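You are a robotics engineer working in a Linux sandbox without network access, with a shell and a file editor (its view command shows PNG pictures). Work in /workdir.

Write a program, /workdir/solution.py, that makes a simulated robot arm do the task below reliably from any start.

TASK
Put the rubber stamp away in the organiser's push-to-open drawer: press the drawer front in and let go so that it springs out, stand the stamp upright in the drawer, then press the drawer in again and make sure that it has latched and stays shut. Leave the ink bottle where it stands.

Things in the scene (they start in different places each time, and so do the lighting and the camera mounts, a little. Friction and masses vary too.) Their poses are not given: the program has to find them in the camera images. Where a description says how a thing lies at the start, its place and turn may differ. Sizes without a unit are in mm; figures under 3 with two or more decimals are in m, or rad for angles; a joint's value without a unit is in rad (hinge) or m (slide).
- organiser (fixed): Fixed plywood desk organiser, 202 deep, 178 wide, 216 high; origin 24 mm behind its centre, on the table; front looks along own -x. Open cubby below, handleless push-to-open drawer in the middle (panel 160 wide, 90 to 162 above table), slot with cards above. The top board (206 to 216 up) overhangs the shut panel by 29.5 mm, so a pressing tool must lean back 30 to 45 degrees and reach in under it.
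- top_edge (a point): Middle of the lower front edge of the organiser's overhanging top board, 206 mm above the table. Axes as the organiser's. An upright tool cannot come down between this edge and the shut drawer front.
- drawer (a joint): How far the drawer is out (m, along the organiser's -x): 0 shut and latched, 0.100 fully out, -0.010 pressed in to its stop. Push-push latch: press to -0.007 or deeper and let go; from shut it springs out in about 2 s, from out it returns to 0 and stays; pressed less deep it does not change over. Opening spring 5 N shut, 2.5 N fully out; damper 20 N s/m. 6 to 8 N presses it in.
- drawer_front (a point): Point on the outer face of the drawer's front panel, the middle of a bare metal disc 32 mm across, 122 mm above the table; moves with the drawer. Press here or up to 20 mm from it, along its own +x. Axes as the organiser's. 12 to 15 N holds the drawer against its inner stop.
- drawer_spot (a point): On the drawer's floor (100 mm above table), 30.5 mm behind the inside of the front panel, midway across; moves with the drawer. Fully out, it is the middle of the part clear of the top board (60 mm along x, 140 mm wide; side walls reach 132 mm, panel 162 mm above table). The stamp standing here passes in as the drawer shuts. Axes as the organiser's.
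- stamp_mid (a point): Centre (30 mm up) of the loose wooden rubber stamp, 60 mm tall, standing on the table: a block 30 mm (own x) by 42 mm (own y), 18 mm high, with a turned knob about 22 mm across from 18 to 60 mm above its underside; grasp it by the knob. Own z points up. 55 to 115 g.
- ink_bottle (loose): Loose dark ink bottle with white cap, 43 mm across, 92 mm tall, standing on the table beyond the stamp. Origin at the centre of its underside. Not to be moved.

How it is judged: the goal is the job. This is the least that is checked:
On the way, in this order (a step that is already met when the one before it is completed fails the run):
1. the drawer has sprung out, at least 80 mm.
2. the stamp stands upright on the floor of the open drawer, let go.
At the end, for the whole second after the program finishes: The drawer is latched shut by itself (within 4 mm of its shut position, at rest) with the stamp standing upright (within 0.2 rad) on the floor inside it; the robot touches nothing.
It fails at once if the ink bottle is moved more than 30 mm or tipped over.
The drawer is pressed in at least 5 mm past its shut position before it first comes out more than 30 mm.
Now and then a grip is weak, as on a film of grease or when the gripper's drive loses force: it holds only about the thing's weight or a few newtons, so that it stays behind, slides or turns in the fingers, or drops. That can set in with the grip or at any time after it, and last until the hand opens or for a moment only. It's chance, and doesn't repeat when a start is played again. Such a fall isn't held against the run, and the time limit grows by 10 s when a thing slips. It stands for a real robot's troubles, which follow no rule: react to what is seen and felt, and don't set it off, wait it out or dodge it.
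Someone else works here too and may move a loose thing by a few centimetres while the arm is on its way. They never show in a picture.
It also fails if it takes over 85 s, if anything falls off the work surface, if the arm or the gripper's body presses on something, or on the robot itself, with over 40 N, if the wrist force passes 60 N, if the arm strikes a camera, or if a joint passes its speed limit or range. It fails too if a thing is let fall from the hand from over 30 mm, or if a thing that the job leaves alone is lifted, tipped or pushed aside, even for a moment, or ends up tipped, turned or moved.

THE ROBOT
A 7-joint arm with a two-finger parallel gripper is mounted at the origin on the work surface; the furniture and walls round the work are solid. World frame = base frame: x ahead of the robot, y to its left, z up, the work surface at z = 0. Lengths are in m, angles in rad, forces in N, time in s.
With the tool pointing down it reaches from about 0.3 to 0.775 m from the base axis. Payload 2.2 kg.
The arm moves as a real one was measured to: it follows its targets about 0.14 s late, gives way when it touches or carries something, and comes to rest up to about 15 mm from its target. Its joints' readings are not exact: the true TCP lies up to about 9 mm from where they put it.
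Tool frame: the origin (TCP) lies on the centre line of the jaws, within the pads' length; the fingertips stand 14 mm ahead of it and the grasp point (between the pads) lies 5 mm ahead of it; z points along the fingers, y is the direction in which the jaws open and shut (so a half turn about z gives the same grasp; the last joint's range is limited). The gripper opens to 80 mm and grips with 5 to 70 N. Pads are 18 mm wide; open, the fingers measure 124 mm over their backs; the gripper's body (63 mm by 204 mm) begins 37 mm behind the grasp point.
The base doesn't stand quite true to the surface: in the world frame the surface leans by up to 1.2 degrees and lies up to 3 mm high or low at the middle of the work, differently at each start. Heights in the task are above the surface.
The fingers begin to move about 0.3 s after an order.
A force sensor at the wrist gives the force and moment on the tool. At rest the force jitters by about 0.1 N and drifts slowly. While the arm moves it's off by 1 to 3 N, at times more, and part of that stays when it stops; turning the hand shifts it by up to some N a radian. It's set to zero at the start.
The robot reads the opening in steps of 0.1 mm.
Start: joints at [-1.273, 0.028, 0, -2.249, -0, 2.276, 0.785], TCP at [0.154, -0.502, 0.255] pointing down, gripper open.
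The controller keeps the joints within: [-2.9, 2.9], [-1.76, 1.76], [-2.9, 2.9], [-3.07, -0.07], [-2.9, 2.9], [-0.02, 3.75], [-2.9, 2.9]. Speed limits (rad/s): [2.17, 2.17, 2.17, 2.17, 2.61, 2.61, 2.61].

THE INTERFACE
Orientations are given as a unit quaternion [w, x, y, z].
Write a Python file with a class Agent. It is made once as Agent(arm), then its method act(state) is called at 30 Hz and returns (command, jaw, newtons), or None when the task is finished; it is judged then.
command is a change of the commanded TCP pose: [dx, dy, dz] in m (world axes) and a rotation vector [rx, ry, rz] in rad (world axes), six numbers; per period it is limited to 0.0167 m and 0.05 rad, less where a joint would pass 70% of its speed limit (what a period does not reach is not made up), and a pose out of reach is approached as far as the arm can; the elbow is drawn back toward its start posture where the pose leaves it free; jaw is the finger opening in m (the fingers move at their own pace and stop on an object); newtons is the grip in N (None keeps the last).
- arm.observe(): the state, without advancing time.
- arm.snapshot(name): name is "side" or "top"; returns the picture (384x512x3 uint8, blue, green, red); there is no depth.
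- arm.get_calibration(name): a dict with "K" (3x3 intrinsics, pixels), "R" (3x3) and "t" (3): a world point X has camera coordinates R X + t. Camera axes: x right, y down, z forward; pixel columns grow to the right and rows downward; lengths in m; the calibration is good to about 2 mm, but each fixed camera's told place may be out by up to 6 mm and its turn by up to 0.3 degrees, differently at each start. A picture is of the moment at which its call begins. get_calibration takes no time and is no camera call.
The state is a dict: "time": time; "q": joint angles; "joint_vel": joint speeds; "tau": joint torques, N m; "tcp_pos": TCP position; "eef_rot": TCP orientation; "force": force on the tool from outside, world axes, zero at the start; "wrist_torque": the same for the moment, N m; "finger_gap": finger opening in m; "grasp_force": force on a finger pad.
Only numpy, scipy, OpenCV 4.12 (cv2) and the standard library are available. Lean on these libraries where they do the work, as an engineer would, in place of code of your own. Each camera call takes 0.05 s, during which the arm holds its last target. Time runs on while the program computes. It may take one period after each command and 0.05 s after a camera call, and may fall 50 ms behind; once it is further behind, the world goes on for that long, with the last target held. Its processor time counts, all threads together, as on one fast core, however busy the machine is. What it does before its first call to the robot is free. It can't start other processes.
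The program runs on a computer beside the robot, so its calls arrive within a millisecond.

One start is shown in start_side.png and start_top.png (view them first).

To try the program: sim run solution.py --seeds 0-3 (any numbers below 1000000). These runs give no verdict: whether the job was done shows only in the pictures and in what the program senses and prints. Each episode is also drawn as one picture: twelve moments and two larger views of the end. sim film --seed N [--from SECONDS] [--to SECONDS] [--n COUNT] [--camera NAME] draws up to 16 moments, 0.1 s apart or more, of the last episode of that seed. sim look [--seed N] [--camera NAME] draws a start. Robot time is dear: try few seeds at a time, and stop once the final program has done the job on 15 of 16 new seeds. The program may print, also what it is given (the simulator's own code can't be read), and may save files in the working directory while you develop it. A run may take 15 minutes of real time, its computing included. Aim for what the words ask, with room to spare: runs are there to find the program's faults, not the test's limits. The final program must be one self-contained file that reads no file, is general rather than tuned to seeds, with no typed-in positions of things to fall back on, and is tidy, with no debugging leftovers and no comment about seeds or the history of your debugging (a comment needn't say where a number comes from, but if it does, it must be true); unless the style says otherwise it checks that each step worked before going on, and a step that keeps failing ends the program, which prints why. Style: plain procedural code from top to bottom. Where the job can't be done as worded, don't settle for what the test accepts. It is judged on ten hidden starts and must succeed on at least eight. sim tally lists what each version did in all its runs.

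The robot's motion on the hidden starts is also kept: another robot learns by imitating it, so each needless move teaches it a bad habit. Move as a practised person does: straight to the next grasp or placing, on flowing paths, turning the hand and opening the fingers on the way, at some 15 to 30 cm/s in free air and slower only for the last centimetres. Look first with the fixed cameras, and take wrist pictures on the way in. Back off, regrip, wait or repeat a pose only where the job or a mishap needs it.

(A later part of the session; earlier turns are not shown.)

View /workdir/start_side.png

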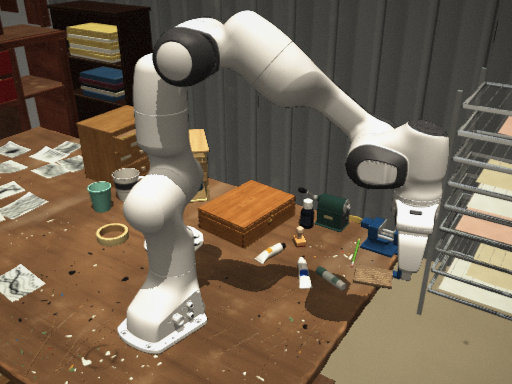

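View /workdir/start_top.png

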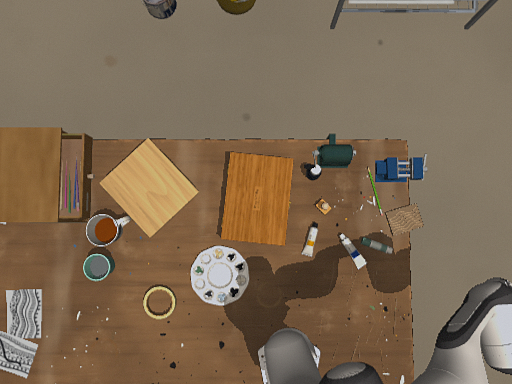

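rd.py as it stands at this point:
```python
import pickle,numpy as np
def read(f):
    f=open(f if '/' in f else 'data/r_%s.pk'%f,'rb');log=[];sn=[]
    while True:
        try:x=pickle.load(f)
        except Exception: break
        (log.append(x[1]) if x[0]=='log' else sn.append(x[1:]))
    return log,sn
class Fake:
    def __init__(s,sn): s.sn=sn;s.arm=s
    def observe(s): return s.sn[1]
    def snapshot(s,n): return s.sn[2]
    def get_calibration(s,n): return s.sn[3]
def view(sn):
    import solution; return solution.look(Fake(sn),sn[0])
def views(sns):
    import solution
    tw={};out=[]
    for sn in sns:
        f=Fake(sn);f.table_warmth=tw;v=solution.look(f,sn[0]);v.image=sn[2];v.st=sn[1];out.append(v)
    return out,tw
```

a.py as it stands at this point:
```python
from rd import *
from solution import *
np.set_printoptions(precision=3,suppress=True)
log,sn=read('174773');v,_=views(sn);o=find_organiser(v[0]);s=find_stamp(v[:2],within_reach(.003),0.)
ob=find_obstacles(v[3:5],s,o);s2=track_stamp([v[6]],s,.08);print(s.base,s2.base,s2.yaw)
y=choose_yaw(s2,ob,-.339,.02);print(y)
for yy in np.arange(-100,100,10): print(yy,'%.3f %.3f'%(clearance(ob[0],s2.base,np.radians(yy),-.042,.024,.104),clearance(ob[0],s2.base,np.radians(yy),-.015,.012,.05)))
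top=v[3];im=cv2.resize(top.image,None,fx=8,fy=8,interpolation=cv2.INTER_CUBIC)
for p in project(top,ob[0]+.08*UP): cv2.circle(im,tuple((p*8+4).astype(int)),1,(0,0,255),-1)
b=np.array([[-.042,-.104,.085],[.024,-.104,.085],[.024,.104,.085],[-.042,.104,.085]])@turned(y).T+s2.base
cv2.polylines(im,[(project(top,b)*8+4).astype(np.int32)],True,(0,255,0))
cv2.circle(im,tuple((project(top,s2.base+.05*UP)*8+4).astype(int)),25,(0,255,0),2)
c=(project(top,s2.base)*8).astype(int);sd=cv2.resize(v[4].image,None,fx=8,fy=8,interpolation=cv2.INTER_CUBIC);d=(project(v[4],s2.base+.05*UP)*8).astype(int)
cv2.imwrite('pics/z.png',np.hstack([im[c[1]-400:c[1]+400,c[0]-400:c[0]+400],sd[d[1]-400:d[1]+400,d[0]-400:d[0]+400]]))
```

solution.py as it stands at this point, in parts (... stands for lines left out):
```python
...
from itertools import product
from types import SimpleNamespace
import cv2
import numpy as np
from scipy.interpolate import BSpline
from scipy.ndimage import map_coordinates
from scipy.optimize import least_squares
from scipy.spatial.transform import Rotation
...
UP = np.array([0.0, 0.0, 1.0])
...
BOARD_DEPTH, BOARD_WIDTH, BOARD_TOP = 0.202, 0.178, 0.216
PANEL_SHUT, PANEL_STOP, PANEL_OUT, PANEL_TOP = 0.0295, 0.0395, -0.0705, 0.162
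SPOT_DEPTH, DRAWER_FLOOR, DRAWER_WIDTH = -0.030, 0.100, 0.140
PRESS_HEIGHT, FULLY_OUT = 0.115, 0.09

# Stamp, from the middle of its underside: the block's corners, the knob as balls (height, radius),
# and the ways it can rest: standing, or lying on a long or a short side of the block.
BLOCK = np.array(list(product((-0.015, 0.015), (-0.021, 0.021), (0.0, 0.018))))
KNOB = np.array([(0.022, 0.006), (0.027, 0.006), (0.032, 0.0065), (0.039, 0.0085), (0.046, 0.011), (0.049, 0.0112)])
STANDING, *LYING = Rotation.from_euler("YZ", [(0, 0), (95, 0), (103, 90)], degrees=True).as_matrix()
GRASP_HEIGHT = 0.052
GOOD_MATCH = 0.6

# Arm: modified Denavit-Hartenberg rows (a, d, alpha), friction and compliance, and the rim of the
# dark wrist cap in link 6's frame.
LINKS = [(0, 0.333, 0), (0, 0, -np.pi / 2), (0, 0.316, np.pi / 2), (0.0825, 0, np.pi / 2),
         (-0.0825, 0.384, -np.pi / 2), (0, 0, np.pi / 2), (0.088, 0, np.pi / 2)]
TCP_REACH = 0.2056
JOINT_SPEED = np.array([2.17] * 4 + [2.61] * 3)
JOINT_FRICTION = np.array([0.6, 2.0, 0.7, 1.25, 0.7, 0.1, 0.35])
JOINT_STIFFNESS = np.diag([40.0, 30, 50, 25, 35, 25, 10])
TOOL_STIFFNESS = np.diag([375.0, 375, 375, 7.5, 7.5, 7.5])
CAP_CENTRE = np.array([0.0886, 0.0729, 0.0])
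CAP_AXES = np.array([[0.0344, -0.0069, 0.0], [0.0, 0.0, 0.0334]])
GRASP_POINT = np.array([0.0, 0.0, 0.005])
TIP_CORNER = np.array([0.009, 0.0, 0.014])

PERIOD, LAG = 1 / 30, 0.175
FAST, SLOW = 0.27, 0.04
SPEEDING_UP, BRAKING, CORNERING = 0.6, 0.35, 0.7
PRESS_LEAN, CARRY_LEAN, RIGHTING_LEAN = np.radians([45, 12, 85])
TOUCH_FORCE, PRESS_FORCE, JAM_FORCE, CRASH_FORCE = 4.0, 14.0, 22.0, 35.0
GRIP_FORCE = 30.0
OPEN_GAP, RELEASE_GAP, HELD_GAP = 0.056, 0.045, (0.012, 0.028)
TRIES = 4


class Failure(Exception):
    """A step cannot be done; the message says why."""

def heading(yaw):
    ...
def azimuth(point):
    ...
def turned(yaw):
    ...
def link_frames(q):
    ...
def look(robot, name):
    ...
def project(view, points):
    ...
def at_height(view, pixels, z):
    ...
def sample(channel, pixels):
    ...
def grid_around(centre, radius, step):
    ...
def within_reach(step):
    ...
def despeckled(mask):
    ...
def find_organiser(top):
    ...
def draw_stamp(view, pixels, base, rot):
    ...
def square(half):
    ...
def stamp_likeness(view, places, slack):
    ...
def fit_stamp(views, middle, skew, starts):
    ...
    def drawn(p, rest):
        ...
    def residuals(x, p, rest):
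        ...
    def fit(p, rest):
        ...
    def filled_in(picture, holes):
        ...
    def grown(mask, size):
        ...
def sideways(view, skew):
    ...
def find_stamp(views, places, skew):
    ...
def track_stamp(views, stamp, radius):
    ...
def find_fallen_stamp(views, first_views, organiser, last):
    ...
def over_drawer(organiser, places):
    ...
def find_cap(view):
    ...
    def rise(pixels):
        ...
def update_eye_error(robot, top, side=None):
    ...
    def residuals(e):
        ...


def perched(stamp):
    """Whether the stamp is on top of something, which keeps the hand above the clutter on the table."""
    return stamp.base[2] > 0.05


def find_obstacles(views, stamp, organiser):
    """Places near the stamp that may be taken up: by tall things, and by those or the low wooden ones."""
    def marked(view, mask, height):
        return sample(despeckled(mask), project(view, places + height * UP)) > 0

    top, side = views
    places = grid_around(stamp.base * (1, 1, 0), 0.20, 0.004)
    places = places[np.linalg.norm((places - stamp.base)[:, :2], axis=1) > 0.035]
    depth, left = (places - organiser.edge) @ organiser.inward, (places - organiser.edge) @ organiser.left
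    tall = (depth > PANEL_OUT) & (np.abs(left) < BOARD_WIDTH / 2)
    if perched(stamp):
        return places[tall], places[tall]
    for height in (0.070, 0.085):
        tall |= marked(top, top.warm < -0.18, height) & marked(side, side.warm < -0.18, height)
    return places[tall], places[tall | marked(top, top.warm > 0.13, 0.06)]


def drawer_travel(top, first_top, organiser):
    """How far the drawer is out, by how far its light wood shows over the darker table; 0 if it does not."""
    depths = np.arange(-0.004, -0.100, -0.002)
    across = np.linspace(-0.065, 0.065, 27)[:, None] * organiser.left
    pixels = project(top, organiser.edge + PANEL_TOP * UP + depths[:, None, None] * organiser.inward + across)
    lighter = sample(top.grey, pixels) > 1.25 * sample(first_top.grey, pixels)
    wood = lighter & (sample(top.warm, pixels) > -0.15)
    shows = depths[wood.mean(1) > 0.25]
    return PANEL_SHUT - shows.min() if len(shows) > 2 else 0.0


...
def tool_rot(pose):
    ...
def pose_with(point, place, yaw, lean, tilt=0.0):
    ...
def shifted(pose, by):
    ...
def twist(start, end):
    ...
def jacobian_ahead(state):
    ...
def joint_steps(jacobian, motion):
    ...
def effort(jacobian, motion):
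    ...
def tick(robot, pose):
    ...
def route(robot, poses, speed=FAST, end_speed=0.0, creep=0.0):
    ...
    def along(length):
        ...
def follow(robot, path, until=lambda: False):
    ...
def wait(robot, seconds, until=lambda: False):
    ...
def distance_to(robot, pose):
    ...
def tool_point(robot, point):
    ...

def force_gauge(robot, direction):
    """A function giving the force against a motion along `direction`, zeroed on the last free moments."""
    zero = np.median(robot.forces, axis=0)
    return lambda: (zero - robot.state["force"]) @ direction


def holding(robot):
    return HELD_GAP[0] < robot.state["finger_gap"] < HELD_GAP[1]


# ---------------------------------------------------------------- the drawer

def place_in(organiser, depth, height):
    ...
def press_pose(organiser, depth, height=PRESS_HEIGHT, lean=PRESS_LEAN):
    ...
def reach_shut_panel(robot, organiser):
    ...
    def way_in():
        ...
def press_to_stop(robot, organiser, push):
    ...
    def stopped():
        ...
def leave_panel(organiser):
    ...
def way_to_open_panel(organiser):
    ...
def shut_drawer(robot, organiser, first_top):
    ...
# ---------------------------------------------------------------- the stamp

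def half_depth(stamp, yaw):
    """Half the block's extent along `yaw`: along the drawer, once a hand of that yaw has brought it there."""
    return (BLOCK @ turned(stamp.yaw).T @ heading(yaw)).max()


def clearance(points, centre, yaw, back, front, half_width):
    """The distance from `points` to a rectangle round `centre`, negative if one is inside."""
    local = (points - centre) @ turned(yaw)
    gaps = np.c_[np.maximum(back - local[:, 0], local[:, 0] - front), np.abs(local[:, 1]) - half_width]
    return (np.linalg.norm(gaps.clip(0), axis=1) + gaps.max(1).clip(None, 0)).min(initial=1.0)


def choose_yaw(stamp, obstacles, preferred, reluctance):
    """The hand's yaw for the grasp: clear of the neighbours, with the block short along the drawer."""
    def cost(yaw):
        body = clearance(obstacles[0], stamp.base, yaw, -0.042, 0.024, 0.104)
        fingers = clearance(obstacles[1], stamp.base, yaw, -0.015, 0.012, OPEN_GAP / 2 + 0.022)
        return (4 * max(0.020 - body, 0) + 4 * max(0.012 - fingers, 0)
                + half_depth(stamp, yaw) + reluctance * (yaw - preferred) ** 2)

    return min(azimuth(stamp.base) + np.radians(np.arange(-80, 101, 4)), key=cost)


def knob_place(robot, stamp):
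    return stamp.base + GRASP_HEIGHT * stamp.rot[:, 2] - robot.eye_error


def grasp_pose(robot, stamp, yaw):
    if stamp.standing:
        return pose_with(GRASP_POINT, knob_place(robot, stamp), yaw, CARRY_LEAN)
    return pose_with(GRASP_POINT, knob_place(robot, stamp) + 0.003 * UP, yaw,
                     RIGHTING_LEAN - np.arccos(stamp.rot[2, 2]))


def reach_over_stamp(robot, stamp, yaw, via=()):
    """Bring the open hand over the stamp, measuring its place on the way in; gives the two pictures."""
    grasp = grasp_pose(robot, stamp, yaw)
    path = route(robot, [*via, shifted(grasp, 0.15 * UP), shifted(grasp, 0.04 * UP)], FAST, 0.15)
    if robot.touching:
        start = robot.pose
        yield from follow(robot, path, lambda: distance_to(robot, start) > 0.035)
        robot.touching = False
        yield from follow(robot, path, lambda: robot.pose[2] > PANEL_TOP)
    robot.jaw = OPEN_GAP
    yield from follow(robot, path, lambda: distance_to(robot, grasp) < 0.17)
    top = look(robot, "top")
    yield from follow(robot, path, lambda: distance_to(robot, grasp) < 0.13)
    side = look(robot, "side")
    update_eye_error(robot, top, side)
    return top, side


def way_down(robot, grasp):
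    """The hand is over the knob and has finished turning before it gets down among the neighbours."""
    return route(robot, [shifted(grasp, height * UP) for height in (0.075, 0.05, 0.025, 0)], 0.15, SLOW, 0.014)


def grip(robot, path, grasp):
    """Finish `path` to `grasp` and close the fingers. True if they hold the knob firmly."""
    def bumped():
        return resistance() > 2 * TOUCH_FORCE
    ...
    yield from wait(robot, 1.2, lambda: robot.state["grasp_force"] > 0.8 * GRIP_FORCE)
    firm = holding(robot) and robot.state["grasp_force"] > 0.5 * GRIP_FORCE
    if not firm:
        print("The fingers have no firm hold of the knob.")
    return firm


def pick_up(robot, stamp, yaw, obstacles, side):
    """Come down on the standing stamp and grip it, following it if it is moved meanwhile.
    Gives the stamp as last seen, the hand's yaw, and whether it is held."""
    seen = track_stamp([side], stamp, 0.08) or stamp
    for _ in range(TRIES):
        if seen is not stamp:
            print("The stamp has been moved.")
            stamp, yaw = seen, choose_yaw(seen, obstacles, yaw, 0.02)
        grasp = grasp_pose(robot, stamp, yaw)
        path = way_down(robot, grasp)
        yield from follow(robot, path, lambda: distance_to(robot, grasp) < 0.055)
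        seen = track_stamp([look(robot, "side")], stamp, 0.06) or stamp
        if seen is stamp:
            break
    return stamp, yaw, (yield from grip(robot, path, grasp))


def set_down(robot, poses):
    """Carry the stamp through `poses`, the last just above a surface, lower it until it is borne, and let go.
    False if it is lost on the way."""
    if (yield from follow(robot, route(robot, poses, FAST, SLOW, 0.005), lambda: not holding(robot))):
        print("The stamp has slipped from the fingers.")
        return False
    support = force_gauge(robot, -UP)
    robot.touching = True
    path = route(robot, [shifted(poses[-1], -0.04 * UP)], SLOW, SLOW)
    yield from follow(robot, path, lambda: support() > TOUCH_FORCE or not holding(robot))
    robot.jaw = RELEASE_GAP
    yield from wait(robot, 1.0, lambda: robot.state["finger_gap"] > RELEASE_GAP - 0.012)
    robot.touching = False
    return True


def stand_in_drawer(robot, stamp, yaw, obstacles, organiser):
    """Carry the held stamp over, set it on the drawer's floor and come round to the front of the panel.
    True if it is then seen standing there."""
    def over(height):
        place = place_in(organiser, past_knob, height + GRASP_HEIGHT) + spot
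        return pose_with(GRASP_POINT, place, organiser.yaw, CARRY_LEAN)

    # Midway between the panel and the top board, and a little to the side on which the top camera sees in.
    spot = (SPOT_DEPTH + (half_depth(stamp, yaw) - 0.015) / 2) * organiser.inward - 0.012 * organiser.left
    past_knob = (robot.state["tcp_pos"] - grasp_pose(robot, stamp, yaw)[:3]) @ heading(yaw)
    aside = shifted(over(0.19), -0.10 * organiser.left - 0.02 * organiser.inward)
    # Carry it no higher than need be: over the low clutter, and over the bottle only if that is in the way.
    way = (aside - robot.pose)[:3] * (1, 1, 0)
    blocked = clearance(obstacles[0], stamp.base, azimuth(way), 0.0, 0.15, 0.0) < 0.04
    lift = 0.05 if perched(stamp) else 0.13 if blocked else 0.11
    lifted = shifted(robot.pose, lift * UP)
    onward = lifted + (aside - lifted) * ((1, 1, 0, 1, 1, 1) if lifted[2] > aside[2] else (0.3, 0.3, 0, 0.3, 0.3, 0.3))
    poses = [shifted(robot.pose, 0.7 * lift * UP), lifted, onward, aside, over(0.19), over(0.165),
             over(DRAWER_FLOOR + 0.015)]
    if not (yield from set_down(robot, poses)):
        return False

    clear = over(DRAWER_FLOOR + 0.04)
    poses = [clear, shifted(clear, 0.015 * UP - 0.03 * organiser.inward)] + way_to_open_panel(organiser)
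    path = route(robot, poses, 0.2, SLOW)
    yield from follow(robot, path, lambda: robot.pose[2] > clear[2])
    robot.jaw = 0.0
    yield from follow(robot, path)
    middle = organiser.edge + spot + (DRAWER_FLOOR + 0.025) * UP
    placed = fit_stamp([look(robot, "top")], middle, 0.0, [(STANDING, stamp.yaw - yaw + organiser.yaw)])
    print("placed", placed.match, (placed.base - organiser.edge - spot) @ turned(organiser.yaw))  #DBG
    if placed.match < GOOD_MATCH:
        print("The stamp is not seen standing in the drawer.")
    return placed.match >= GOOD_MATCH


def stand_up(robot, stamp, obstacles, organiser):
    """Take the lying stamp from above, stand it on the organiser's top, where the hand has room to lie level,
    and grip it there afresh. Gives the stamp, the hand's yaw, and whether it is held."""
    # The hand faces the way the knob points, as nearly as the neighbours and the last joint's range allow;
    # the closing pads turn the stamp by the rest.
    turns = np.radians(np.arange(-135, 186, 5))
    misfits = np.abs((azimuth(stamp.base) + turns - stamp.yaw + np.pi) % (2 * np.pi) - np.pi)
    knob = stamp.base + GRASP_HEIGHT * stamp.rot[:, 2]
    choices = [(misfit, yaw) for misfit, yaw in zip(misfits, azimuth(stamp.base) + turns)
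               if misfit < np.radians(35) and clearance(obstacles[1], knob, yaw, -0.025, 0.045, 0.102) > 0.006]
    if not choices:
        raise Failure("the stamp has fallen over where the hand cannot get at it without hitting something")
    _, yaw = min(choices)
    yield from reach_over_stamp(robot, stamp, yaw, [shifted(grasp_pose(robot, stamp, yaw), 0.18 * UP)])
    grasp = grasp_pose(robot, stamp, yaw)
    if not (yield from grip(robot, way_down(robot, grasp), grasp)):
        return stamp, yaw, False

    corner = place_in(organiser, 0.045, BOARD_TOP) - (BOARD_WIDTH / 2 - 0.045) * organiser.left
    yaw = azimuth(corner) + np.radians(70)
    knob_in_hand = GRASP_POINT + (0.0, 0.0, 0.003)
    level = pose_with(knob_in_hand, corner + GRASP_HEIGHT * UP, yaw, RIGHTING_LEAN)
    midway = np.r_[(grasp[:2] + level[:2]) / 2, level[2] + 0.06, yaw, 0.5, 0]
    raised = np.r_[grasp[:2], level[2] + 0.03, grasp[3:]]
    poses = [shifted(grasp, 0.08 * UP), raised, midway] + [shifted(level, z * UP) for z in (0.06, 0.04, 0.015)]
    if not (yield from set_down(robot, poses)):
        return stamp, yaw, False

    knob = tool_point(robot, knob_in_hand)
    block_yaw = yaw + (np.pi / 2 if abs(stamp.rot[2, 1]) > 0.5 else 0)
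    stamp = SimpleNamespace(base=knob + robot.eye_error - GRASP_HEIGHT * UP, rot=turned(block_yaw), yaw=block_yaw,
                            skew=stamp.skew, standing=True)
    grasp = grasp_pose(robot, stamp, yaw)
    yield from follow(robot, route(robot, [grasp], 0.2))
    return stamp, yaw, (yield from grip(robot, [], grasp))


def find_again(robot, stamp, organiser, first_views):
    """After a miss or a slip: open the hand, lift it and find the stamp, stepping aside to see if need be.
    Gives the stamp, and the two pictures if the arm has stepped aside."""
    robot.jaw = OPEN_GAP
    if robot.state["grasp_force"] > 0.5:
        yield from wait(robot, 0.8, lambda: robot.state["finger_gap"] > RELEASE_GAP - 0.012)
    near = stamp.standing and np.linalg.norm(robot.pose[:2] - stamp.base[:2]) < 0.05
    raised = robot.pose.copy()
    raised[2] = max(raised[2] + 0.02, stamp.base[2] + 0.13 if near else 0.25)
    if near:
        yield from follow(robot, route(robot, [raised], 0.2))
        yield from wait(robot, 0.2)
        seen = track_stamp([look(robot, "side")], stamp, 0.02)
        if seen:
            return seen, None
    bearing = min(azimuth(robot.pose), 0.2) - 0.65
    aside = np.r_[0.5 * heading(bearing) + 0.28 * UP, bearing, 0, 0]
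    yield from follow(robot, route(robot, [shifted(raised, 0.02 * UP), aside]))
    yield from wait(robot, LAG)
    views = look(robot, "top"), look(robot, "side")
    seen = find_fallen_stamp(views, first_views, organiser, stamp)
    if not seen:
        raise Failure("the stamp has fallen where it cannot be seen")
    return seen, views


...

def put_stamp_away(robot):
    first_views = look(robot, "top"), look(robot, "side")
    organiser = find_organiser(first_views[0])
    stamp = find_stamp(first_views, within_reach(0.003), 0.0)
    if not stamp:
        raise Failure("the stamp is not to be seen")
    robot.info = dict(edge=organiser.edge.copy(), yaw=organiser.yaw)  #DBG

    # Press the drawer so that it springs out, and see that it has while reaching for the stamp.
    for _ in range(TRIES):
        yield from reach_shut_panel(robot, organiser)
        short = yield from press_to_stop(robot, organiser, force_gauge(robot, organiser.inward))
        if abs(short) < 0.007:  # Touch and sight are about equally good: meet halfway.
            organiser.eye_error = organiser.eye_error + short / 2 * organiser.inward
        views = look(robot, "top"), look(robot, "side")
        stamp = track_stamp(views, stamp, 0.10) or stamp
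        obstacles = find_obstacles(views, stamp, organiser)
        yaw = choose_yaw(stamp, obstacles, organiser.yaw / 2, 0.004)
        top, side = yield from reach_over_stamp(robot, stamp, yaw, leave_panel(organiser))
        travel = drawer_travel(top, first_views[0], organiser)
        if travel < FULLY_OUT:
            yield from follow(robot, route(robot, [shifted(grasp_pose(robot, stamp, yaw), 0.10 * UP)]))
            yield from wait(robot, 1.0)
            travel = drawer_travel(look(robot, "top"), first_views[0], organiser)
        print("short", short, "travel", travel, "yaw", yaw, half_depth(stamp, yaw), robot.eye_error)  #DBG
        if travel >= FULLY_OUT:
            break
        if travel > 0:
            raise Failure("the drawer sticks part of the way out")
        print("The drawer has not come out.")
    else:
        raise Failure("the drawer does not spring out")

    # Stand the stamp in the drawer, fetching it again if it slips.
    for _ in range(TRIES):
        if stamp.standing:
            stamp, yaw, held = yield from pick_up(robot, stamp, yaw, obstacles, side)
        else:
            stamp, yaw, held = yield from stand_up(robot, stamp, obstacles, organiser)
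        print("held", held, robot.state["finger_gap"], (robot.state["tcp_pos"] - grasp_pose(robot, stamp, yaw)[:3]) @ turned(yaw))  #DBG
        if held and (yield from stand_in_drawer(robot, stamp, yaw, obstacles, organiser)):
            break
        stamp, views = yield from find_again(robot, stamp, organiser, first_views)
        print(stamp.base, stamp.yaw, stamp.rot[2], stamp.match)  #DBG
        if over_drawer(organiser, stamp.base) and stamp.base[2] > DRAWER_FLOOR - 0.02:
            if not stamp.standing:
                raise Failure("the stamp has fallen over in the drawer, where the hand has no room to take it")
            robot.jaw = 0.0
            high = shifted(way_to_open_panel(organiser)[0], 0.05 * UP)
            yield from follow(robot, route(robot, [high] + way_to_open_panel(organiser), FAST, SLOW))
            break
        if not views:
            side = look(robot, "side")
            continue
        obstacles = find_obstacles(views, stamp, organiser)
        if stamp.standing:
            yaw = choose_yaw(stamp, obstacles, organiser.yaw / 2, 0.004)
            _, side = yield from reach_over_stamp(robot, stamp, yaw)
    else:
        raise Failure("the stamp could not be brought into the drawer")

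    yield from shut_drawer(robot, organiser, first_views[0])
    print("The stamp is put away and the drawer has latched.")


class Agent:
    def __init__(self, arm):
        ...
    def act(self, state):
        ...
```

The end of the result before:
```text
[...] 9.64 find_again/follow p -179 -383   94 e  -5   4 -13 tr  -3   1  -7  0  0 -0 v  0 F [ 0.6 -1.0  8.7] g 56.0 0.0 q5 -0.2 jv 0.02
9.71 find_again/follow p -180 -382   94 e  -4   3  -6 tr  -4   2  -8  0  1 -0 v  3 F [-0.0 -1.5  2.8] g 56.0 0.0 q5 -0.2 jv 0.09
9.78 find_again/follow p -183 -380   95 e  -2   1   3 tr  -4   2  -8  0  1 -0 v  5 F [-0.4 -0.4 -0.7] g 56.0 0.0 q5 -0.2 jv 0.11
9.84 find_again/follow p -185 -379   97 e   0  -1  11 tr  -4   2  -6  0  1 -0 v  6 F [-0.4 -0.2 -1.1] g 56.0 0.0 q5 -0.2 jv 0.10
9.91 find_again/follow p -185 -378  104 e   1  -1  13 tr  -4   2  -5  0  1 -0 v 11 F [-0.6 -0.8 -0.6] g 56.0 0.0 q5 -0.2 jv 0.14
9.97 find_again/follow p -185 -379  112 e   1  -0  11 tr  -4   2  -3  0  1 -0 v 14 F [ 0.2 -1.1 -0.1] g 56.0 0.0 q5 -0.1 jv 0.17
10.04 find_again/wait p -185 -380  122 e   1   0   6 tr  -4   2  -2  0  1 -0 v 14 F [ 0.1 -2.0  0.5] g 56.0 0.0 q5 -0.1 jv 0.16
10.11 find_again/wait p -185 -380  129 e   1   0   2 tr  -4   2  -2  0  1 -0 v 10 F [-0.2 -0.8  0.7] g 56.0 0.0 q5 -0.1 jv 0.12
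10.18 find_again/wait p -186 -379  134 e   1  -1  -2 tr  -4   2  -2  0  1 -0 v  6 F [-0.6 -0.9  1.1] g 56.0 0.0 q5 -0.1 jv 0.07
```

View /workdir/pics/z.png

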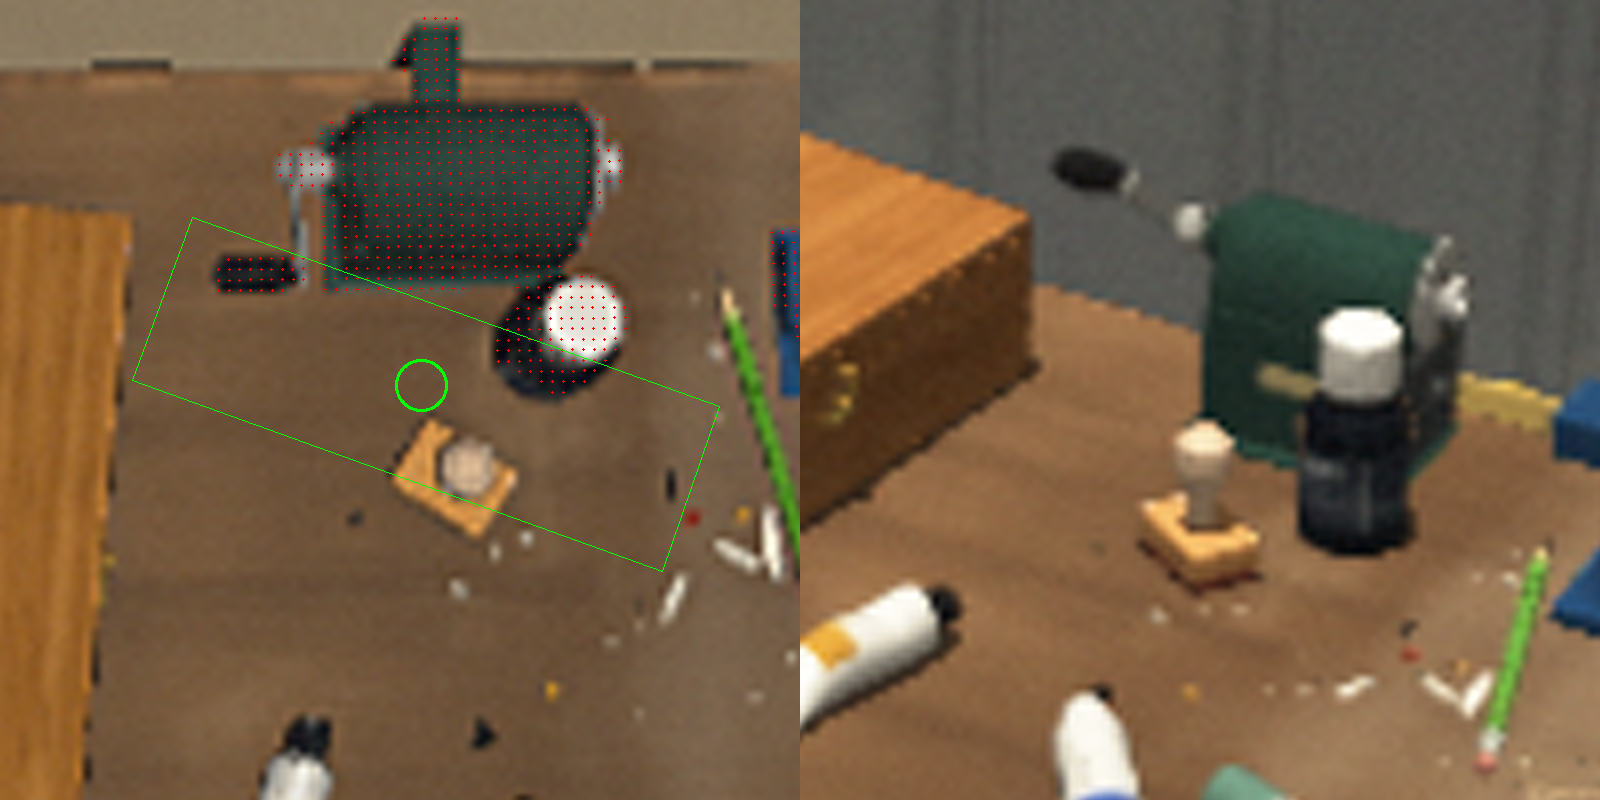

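```bash
cd /workdir; cat > hack3.py <<'E'

def put_stamp_away(robot):
    top=look(robot,'top');o=find_organiser(top);robot.info=dict(edge=o.edge.copy(),yaw=o.yaw)
    b=azimuth(o.edge)-.5
    P=lambda d,z,l,y=0:pose_with(GRASP_POINT,place_in(o,d,z)+y*o.left,o.yaw,l)
    yield from follow(robot,route(robot,[np.r_[.5*heading(b-.5)+.26*UP,b-.5,0,0],P(-.07,.26,0),P(-.05,.172,0)]))
    update_eye_error(robot,look(robot,'top'),look(robot,'side'));o.eye_error=robot.eye_error
    for z,l,y in((.172,0,0),(.150,0,0),(.150,0,-.14),(.152,.21,0)):
        yield from follow(robot,route(robot,[P(-.045,z,l,y)],.15));yield from wait(robot,.4)
        g=force_gauge(robot,o.inward);robot.touching=True
        yield from follow(robot,route(robot,[P(.015,z,l,y)],.03,.03),lambda:g()>4)
        print(z,l,y,(tool_point(robot,GRASP_POINT)-place_in(o,0,0))@turned(o.yaw),g())
        yield from follow(robot,route(robot,[P(-.045,z,l,y)],.15));robot.touching=False
E
cat solution.py hack3.py wrap.py > dev.py; sim run dev.py --seeds 17
```

```text
seed 17: ran (15.58 s)
  peaks (forces smoothed over 0.04 s; joint_speed as a share of its limit): {'wrist_N': 4.77, 'joint_speed': 0.23}
  printed:
    log /workdir/data/r_180822.pk
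    0.172 0 0 [-0.0206 -0.0009  0.1714] 9.442945192563993
    0.15 0 0 [-0.0215  0.0004  0.1499] 4.1544909820161156
    0.15 0 -0.14 [-0.0184 -0.138   0.15  ] 13.045228503712465
    0.152 0.21 0 [-0.0084 -0.0021  0.1474] 7.78664618789414
seed 17 drawn, picture: /workdir/pics/film_36_17.png
1 run
```

```bash
cd /workdir; python3 - <<'E'
s=open('solution.py').read()
def rep(a,b):
    global s
    assert s.count(a)>=1,a
    s=s.replace(a,b)
def between(a,b,new):
    global s
    i=s.index(a);j=s.index(b,i+1) if b else len(s);s=s[:i]+new+s[j:]
rep("OPEN_GAP, RELEASE_GAP, HELD_GAP = 0.056, 0.045, (0.012, 0.028)","OPEN_GAP, HELD_GAP = 0.046, (0.012, 0.028)")
rep('robot.state["finger_gap"] > RELEASE_GAP - 0.012','released(robot)');rep("RELEASE_GAP","OPEN_GAP")
rep('''def holding(robot):''','''def released(robot):
    return robot.state["finger_gap"] > OPEN_GAP - 0.012


def holding(robot):''')
rep("PRESS_LEAN, CARRY_LEAN, RIGHTING_LEAN = np.radians([45, 12, 85])","PRESS_LEAN, RIGHTING_LEAN = np.radians([45, 85])\nGRASP_LEANS = np.radians([12, 21, 30])")
rep("GOOD_MATCH = 0.6\n","GOOD_MATCH = 0.6\nBOTTLE_RADIUS, BOTTLE_HEIGHT = 0.0215, 0.092\n")
between("def find_obstacles","def drawer_travel",'''def find_bottle(views, stamp):
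    """Where a white cap stands on a dark body near the stamp, or None."""
    top, side = views
    places = grid_around(stamp.base, 0.25, 0.002)
    white = cv2.blur(np.where(top.warm < -0.18, top.grey, 0), (9, 9))
    side_grey = cv2.blur(side.grey, (5, 5))
    beside = places + sideways(side, stamp.skew)
    cap = sample(white, project(top, places + BOTTLE_HEIGHT * UP))
    cap_side, *body = (sample(side_grey, project(side, beside + z * UP)) for z in (0.085, 0.02, 0.045))
    scores = np.where((np.max(body, 0) < 70) & (cap_side > 80), cap, 0)
    return places[scores.argmax()] if scores.max() > 100 else None


def find_obstacles(views, stamp, bottle, organiser):
    """Places near the stamp that are taken up: by tall things, and by low wooden ones."""
    def marked(view, mask, height):
        return sample(despeckled(mask), project(view, places + height * UP)) > 0

    top, side = views
    places = grid_around(stamp.base * (1, 1, 0), 0.18, 0.004)
    depth, left = (places - organiser.edge) @ organiser.inward, (places - organiser.edge) @ organiser.left
    tall = (depth > PANEL_OUT) & (np.abs(left) < BOARD_WIDTH / 2)
    if perched(stamp):
        return SimpleNamespace(tall=places[tall], low=places[:0], bumped=[])
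    dark = ((top.warm < -0.18) & (top.grey < 75)).astype(np.uint8)
    if bottle is not None:  # Its slanting outline from above would overstate it; its footprint is used instead.
        ring = np.array([(BOTTLE_RADIUS + 0.006) * heading(a) for a in np.arange(12) * np.pi / 6])
        outline = project(top, bottle + np.vstack([ring, 0.7 * ring + BOTTLE_HEIGHT * UP]))
        cv2.fillConvexPoly(dark, cv2.convexHull(np.round(outline).astype(np.int32)), 0)
        tall |= np.linalg.norm((places - bottle)[:, :2], axis=1) < BOTTLE_RADIUS + 0.002
    for height in (0.08, 0.11):
        tall |= marked(top, dark, height) & marked(side, side.warm < -0.18, height)
    low = marked(top, top.warm > 0.13, 0.07) & (np.linalg.norm((places - stamp.base)[:, :2], axis=1) > 0.035)
    return SimpleNamespace(tall=places[tall], low=places[low], bumped=[])


''')
between("def clearance(","def reach_over_stamp",'''def clearance(points, centre, yaw, back, front, half_width):
    """The distance from `points` to a rectangle round `centre` on the table, negative if one is inside."""
    local = (points - centre) @ turned(yaw)
    along, across = np.maximum(back - local[:, 0], local[:, 0] - front), np.abs(local[:, 1]) - half_width
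    inside = np.minimum(np.maximum(along, across), 0)
    return (np.hypot(np.maximum(along, 0), np.maximum(across, 0)) + inside).min(initial=1.0)


def plan_hold(stamp, obstacles, preferred_yaw, reluctance):
    """The hand's yaw and lean for taking the standing stamp: clear of the neighbours, leaning back no more
    than that needs, and with the block short along the drawer. `room` is the clearance left."""
    reach = 0.135
    tall, low = (points[np.linalg.norm((points - stamp.base)[:, :2], axis=1) < reach]
                 for points in (obstacles.tall, obstacles.low))
    both = np.vstack([tall, low])
    holds = []
    for lean, turn in product(GRASP_LEANS, np.radians(np.arange(-80, 101, 5))):
        yaw, c, s = azimuth(stamp.base) + turn, np.cos(lean), np.sin(lean)
        body = -0.026 / c - 0.073 * s / c, 0.022 * c - 0.037 * s, 0.104
        room = min(clearance(tall if lean == GRASP_LEANS[0] else both, stamp.base, yaw, *body),
                   clearance(both, stamp.base, yaw, -0.012, 0.012, OPEN_GAP / 2 + 0.012),
                   clearance(both, stamp.base, yaw, -0.011 - 0.037 * s, 0.011 - 0.015 * s, OPEN_GAP / 2 + 0.024))
        tried = any(lean == old.lean and abs(yaw - old.yaw) < 0.25 for old in obstacles.bumped)
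        cost = (3 * max(0.018 - room, 0) + 6 * max(0.006 - room, 0) + 0.06 * lean + 0.1 * tried
                + half_depth(stamp, yaw) + reluctance * (yaw - preferred_yaw) ** 2)
        holds.append(SimpleNamespace(yaw=yaw, lean=lean, room=room, cost=cost))
    return min(holds, key=lambda hold: hold.cost)


def plan_lying_hold(stamp, obstacles):
    """The hand faces the way the knob points, as nearly as the neighbours and the last joint's range allow;
    the closing pads turn the stamp by the rest."""
    knob = stamp.base + GRASP_HEIGHT * stamp.rot[:, 2]
    holds = []
    for yaw in azimuth(stamp.base) + np.radians(np.arange(-135, 186, 5)):
        misfit = abs(azimuth(heading(yaw - stamp.yaw)))
        room = clearance(np.vstack([obstacles.tall, obstacles.low]), knob, yaw, -0.018, 0.040, 0.104)
        if misfit < np.radians(35) and room > 0.006:
            lean = RIGHTING_LEAN - np.arccos(stamp.rot[2, 2])
            holds.append(SimpleNamespace(yaw=yaw, lean=lean, room=room, cost=misfit))
    if not holds:
        raise Failure("the stamp has fallen over where the hand cannot get at it without hitting something")
    return min(holds, key=lambda hold: hold.cost)


def grasp_pose(robot, stamp, hold):
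    knob = stamp.base + GRASP_HEIGHT * stamp.rot[:, 2] - robot.eye_error
    return pose_with(GRASP_POINT, knob + (0 if stamp.standing else LYING_RISE * UP), hold.yaw, hold.lean)


''')
rep("GRASP_HEIGHT = 0.052","GRASP_HEIGHT, LYING_RISE = 0.052, 0.003")
rep("def reach_over_stamp(robot, stamp, yaw, via=()):","def reach_over_stamp(robot, stamp, hold, via=()):")
s=s.replace("grasp_pose(robot, stamp, yaw)","grasp_pose(robot, stamp, hold)").replace("reach_over_stamp(robot, stamp, yaw","reach_over_stamp(robot, stamp, hold")
between("def way_down","def set_down",'''def way_down(robot, grasp, hold):
    """The hand is over the knob and has finished turning before it gets down among the neighbours."""
    poses = [shifted(grasp, height * UP) for height in (0.08, 0.06, 0.03, 0)]
    return route(robot, poses, 0.15, SLOW, 0.014 if hold.room > 0.010 else 0.05)


def grip(robot, path, grasp):
    """Finish `path` to `grasp` and close the fingers. Gives "held", "missed" or "bumped"."""
    def bumped():
        return resistance() > 2 * TOUCH_FORCE

    resistance = force_gauge(robot, -UP)
    yield from follow(robot, path, lambda: bumped() or distance_to(robot, grasp) < 0.006)
    if not bumped():
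        robot.jaw = 0.0
        yield from follow(robot, path, bumped)
    yield from wait(robot, 0.15, bumped)
    if bumped() and robot.state["tcp_pos"][2] > grasp[2] + 0.006:
        print("The hand has met something on the way down.")
        return "bumped"
    robot.jaw = 0.0
    yield from wait(robot, 1.2, lambda: robot.state["grasp_force"] > 0.8 * GRIP_FORCE)
    if holding(robot) and robot.state["grasp_force"] > 0.5 * GRIP_FORCE:
        return "held"
    print("The fingers have no firm hold of the knob.")
    return "missed"


def pick_up(robot, stamp, hold, obstacles, side):
    """Come down on the standing stamp and grip it, following it if it is moved meanwhile.
    Gives the stamp as last seen, the hold, and how the grip went."""
    seen = track_stamp([side], stamp, 0.08) or stamp
    for _ in range(TRIES):
        if seen is not stamp:
            print("The stamp has been moved.")
            stamp, hold = seen, plan_hold(seen, obstacles, hold.yaw, 0.02)
        grasp = grasp_pose(robot, stamp, hold)
        path = way_down(robot, grasp, hold)
        yield from follow(robot, path, lambda: distance_to(robot, grasp) < 0.055)
        seen = track_stamp([look(robot, "side")], stamp, 0.06) or stamp
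        if seen is stamp:
            break
    return stamp, hold, (yield from grip(robot, path, grasp))


''')
rep("def stand_in_drawer(robot, stamp, yaw, obstacles, organiser):","def stand_in_drawer(robot, stamp, hold, obstacles, organiser):")
rep("organiser.yaw, CARRY_LEAN)","organiser.yaw, hold.lean)")
rep("(half_depth(stamp, yaw) - 0.015)","(half_depth(stamp, hold.yaw) - 0.015)");rep("[:3]) @ heading(yaw)","[:3]) @ heading(hold.yaw)")
rep("stamp.yaw - yaw + organiser.yaw","stamp.yaw - hold.yaw + organiser.yaw");rep("clearance(obstacles[0], stamp.base, azimuth(way)","clearance(obstacles.tall, stamp.base, azimuth(way)")
between("def stand_up","def find_again",'''def stand_up(robot, stamp, hold, organiser):
    """Take the lying stamp from above, stand it on the organiser's top, where the hand has room to lie level,
    and grip it there afresh. Gives the stamp, the hold, and how the grip went."""
    grasp = grasp_pose(robot, stamp, hold)
    outcome = yield from grip(robot, way_down(robot, grasp, hold), grasp)
    if outcome != "held":
        return stamp, hold, outcome

    corner = place_in(organiser, 0.045, BOARD_TOP) - (BOARD_WIDTH / 2 - 0.045) * organiser.left
    yaw = azimuth(corner) + np.radians(70)
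    knob_in_hand = GRASP_POINT + (0.0, 0.0, LYING_RISE)
    level = pose_with(knob_in_hand, corner + GRASP_HEIGHT * UP, yaw, RIGHTING_LEAN)
    midway = np.r_[(grasp[:2] + level[:2]) / 2, level[2] + 0.06, yaw, 0.5, 0]
    raised = np.r_[grasp[:2], level[2] + 0.03, grasp[3:]]
    poses = [shifted(grasp, 0.08 * UP), raised, midway] + [shifted(level, z * UP) for z in (0.06, 0.04, 0.015)]
    if not (yield from set_down(robot, poses)):
        return stamp, hold, "missed"

    block_yaw = yaw + (np.pi / 2 if abs(stamp.rot[2, 1]) > 0.5 else 0)
    stamp = SimpleNamespace(base=tool_point(robot, knob_in_hand) + robot.eye_error - GRASP_HEIGHT * UP,
                            rot=turned(block_yaw), yaw=block_yaw, skew=stamp.skew, standing=True)
    hold = SimpleNamespace(yaw=yaw, lean=GRASP_LEANS[0], room=1.0)
    grasp = grasp_pose(robot, stamp, hold)
    yield from follow(robot, route(robot, [grasp], 0.2))
    return stamp, hold, (yield from grip(robot, [], grasp))


''')
rep('''    robot.info = dict''','''    bottle = find_bottle(first_views, stamp)
    robot.info = dict''')
rep('''        obstacles = find_obstacles(views, stamp, organiser)
        yaw = choose_yaw(stamp, obstacles, organiser.yaw / 2, 0.004)
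''','''        obstacles = find_obstacles(views, stamp, bottle, organiser)
        hold = plan_hold(stamp, obstacles, organiser.yaw / 2, 0.004)
''')
rep('''"yaw", yaw, half_depth(stamp, yaw), robot.eye_error)''','''bottle, robot.eye_error)''')
between("    # Stand the stamp in the drawer, fetching","        print(stamp.base, stamp.yaw",'''    # Stand the stamp in the drawer, fetching it again if it slips.
    for _ in range(TRIES):
        if stamp.standing:
            stamp, hold, outcome = yield from pick_up(robot, stamp, hold, obstacles, side)
        else:
            stamp, hold, outcome = yield from stand_up(robot, stamp, hold, organiser)
        print(outcome, stamp.base, "yaw %.2f lean %.2f room %.3f half %.3f" % (hold.yaw, hold.lean, hold.room, half_depth(stamp, hold.yaw)), robot.state["finger_gap"], (robot.state["tcp_pos"] - grasp_pose(robot, stamp, hold)[:3]) @ turned(hold.yaw))  #DBG
        if outcome == "held" and (yield from stand_in_drawer(robot, stamp, hold, obstacles, organiser)):
            break
        if outcome == "bumped":
            obstacles.bumped.append(hold)
        stamp, views = yield from find_again(robot, stamp, organiser, first_views)
''')
between("        if not views:\n","    else:\n        raise Failure(\"the stamp could not",'''        if views:
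            obstacles = find_obstacles(views, stamp, bottle, organiser)
            hold = (plan_hold(stamp, obstacles, organiser.yaw / 2, 0.004) if stamp.standing
                    else plan_lying_hold(stamp, obstacles))
            above = shifted(grasp_pose(robot, stamp, hold), 0.18 * UP)
            _, side = yield from reach_over_stamp(robot, stamp, hold, [above])
        else:
            hold = plan_hold(stamp, obstacles, hold.yaw, 0.02)
            side = look(robot, "side")
''')
open('solution.py','w').write(s)
E
sed -i 's/stamp, yaw, obs/stamp, hold, obs/g' hack2.py
cat > a.py <<'E'
from rd import *
from solution import *
import glob,time
np.set_printoptions(precision=3,suppress=True)
T=[]
for f in sorted(glob.glob('data/r_*.pk')):
    log,sn=read(f)
    if len(sn)<7: continue
    v,_=views(sn);o=find_organiser(v[0]);s=find_stamp(v[:2],within_reach(.003),0.)
    t=time.time();b=find_bottle(v[:2],s);t1=time.time()-t
    s=track_stamp(v[3:5],s,.1) or s;t=time.time();ob=find_obstacles(v[3:5],s,b,o);t2=time.time()-t;s=track_stamp([v[6]],s,.08) or s
    t=time.time();h=plan_hold(s,ob,o.yaw/2,.004);print(f,s.base,b,'%.2f %.2f room %.3f half %.3f  t %.3f %.3f %.3f'%(h.yaw,h.lean,h.room,half_depth(s,h.yaw),t1,t2,time.time()-t))
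    top=v[3];im=cv2.resize(top.image,None,fx=3,fy=3,interpolation=cv2.INTER_CUBIC)
    for p in project(top,ob.tall+.08*UP): cv2.circle(im,tuple((p*3+1).astype(int)),1,(0,0,255),-1)
    c,sn_=np.cos(h.lean),np.sin(h.lean);bk,fr=-0.026/c-0.073*sn_/c,0.022*c-0.037*sn_
    bx=np.array([[bk,-.104,.085],[fr,-.104,.085],[fr,.104,.085],[bk,.104,.085]])@turned(h.yaw).T+s.base
    cv2.polylines(im,[(project(top,bx)*3+1).astype(np.int32)],True,(0,255,0))
    c=(project(top,np.array([.48,-.14,0]))*3).astype(int);T.append(im[c[1]-150:c[1]+150,c[0]-160:c[0]+160])
while len(T)%5:T.append(T[0]*0)
cv2.imwrite('pics/z.png',np.vstack([np.hstack(T[i:i+5]) for i in range(0,len(T),5)]))
E
OMP_NUM_THREADS=1 python3 a.py
```

View /workdir/pics/z.png

```text
data/r_170358.pk [ 0.403 -0.236 -0.002] [ 0.491 -0.066 -0.002] -0.62 0.21 room 0.072 half 0.016  t 0.013 0.003 0.007
data/r_174773.pk [ 0.517 -0.117  0.002] [ 0.534 -0.172  0.002] -0.22 0.52 room 0.001 half 0.020  t 0.013 0.003 0.011
data/r_176701.pk [ 0.492 -0.162  0.002] [ 0.539 -0.096  0.002] -0.06 0.37 room 0.016 half 0.022  t 0.012 0.003 0.010
data/r_178434.pk [ 0.407 -0.185  0.012] [ 0.529 -0.141  0.012] 0.62 0.21 room 0.020 half 0.021  t 0.013 0.003 0.007
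data/r_179629.pk [ 0.502 -0.211  0.   ] [ 0.52  -0.069  0.   ] -0.40 0.52 room 0.006 half 0.026  t 0.013 0.003 0.011
data/r_180516.pk [ 0.445 -0.116  0.01 ] [ 0.539 -0.18   0.01 ] 0.44 0.21 room 0.020 half 0.018  t 0.013 0.003 0.009
data/r_182622.pk [ 0.433 -0.226 -0.009] [ 0.539 -0.054 -0.009] 0.39 0.21 room 0.024 half 0.022  t 0.013 0.004 0.008
data/r_191864.pk [ 0.459 -0.121  0.001] [ 0.537 -0.057  0.001] 0.62 0.21 room 0.019 half 0.022  t 0.013 0.003 0.009
data/r_192380.pk [ 0.396 -0.225 -0.006] [ 0.545 -0.04  -0.006] 1.05 0.21 room 0.019 half 0.017  t 0.012 0.003 0.006
data/r_192809.pk [ 0.426 -0.221 -0.012] [ 0.534 -0.043 -0.012] -0.83 0.21 room 0.055 half 0.016  t 0.014 0.003 0.008
data/r_193126.pk [ 0.49  -0.173 -0.006] [ 0.529 -0.076 -0.006] 0.01 0.52 room 0.019 half 0.026  t 0.014 0.003 0.011
data/r_193483.pk [ 0.443 -0.101 -0.003] [ 0.496 -0.06  -0.003] 0.82 0.21 room 0.018 half 0.023  t 0.014 0.004 0.010
data/r_194961.pk [ 0.442 -0.062 -0.003] [ 0.536 -0.186 -0.003] 0.39 0.21 room 0.026 half 0.015  t 0.013 0.003 0.011
data/r_195175.pk [ 0.496 -0.064 -0.003] [ 0.509 -0.155 -0.003] -0.65 0.21 room 0.010 half 0.022  t 0.013 0.003 0.013
data/r_195682.pk [ 0.495 -0.152 -0.002] [ 0.465 -0.058 -0.002] 1.01 0.21 room 0.002 half 0.019  t 0.014 0.003 0.011
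data/r_197280.pk [ 0.426 -0.161  0.012] [ 0.526 -0.073  0.012] -0.01 0.21 room 0.065 half 0.015  t 0.014 0.003 0.007
data/r_203802.pk [ 0.424 -0.201  0.004] [ 0.526 -0.115  0.004] -0.27 0.21 room 0.039 half 0.021  t 0.014 0.003 0.008
data/r_203806.pk [ 0.45  -0.168 -0.001] [ 0.536 -0.104 -0.001] -0.27 0.21 room 0.029 half 0.021  t 0.011 0.003 0.007
```

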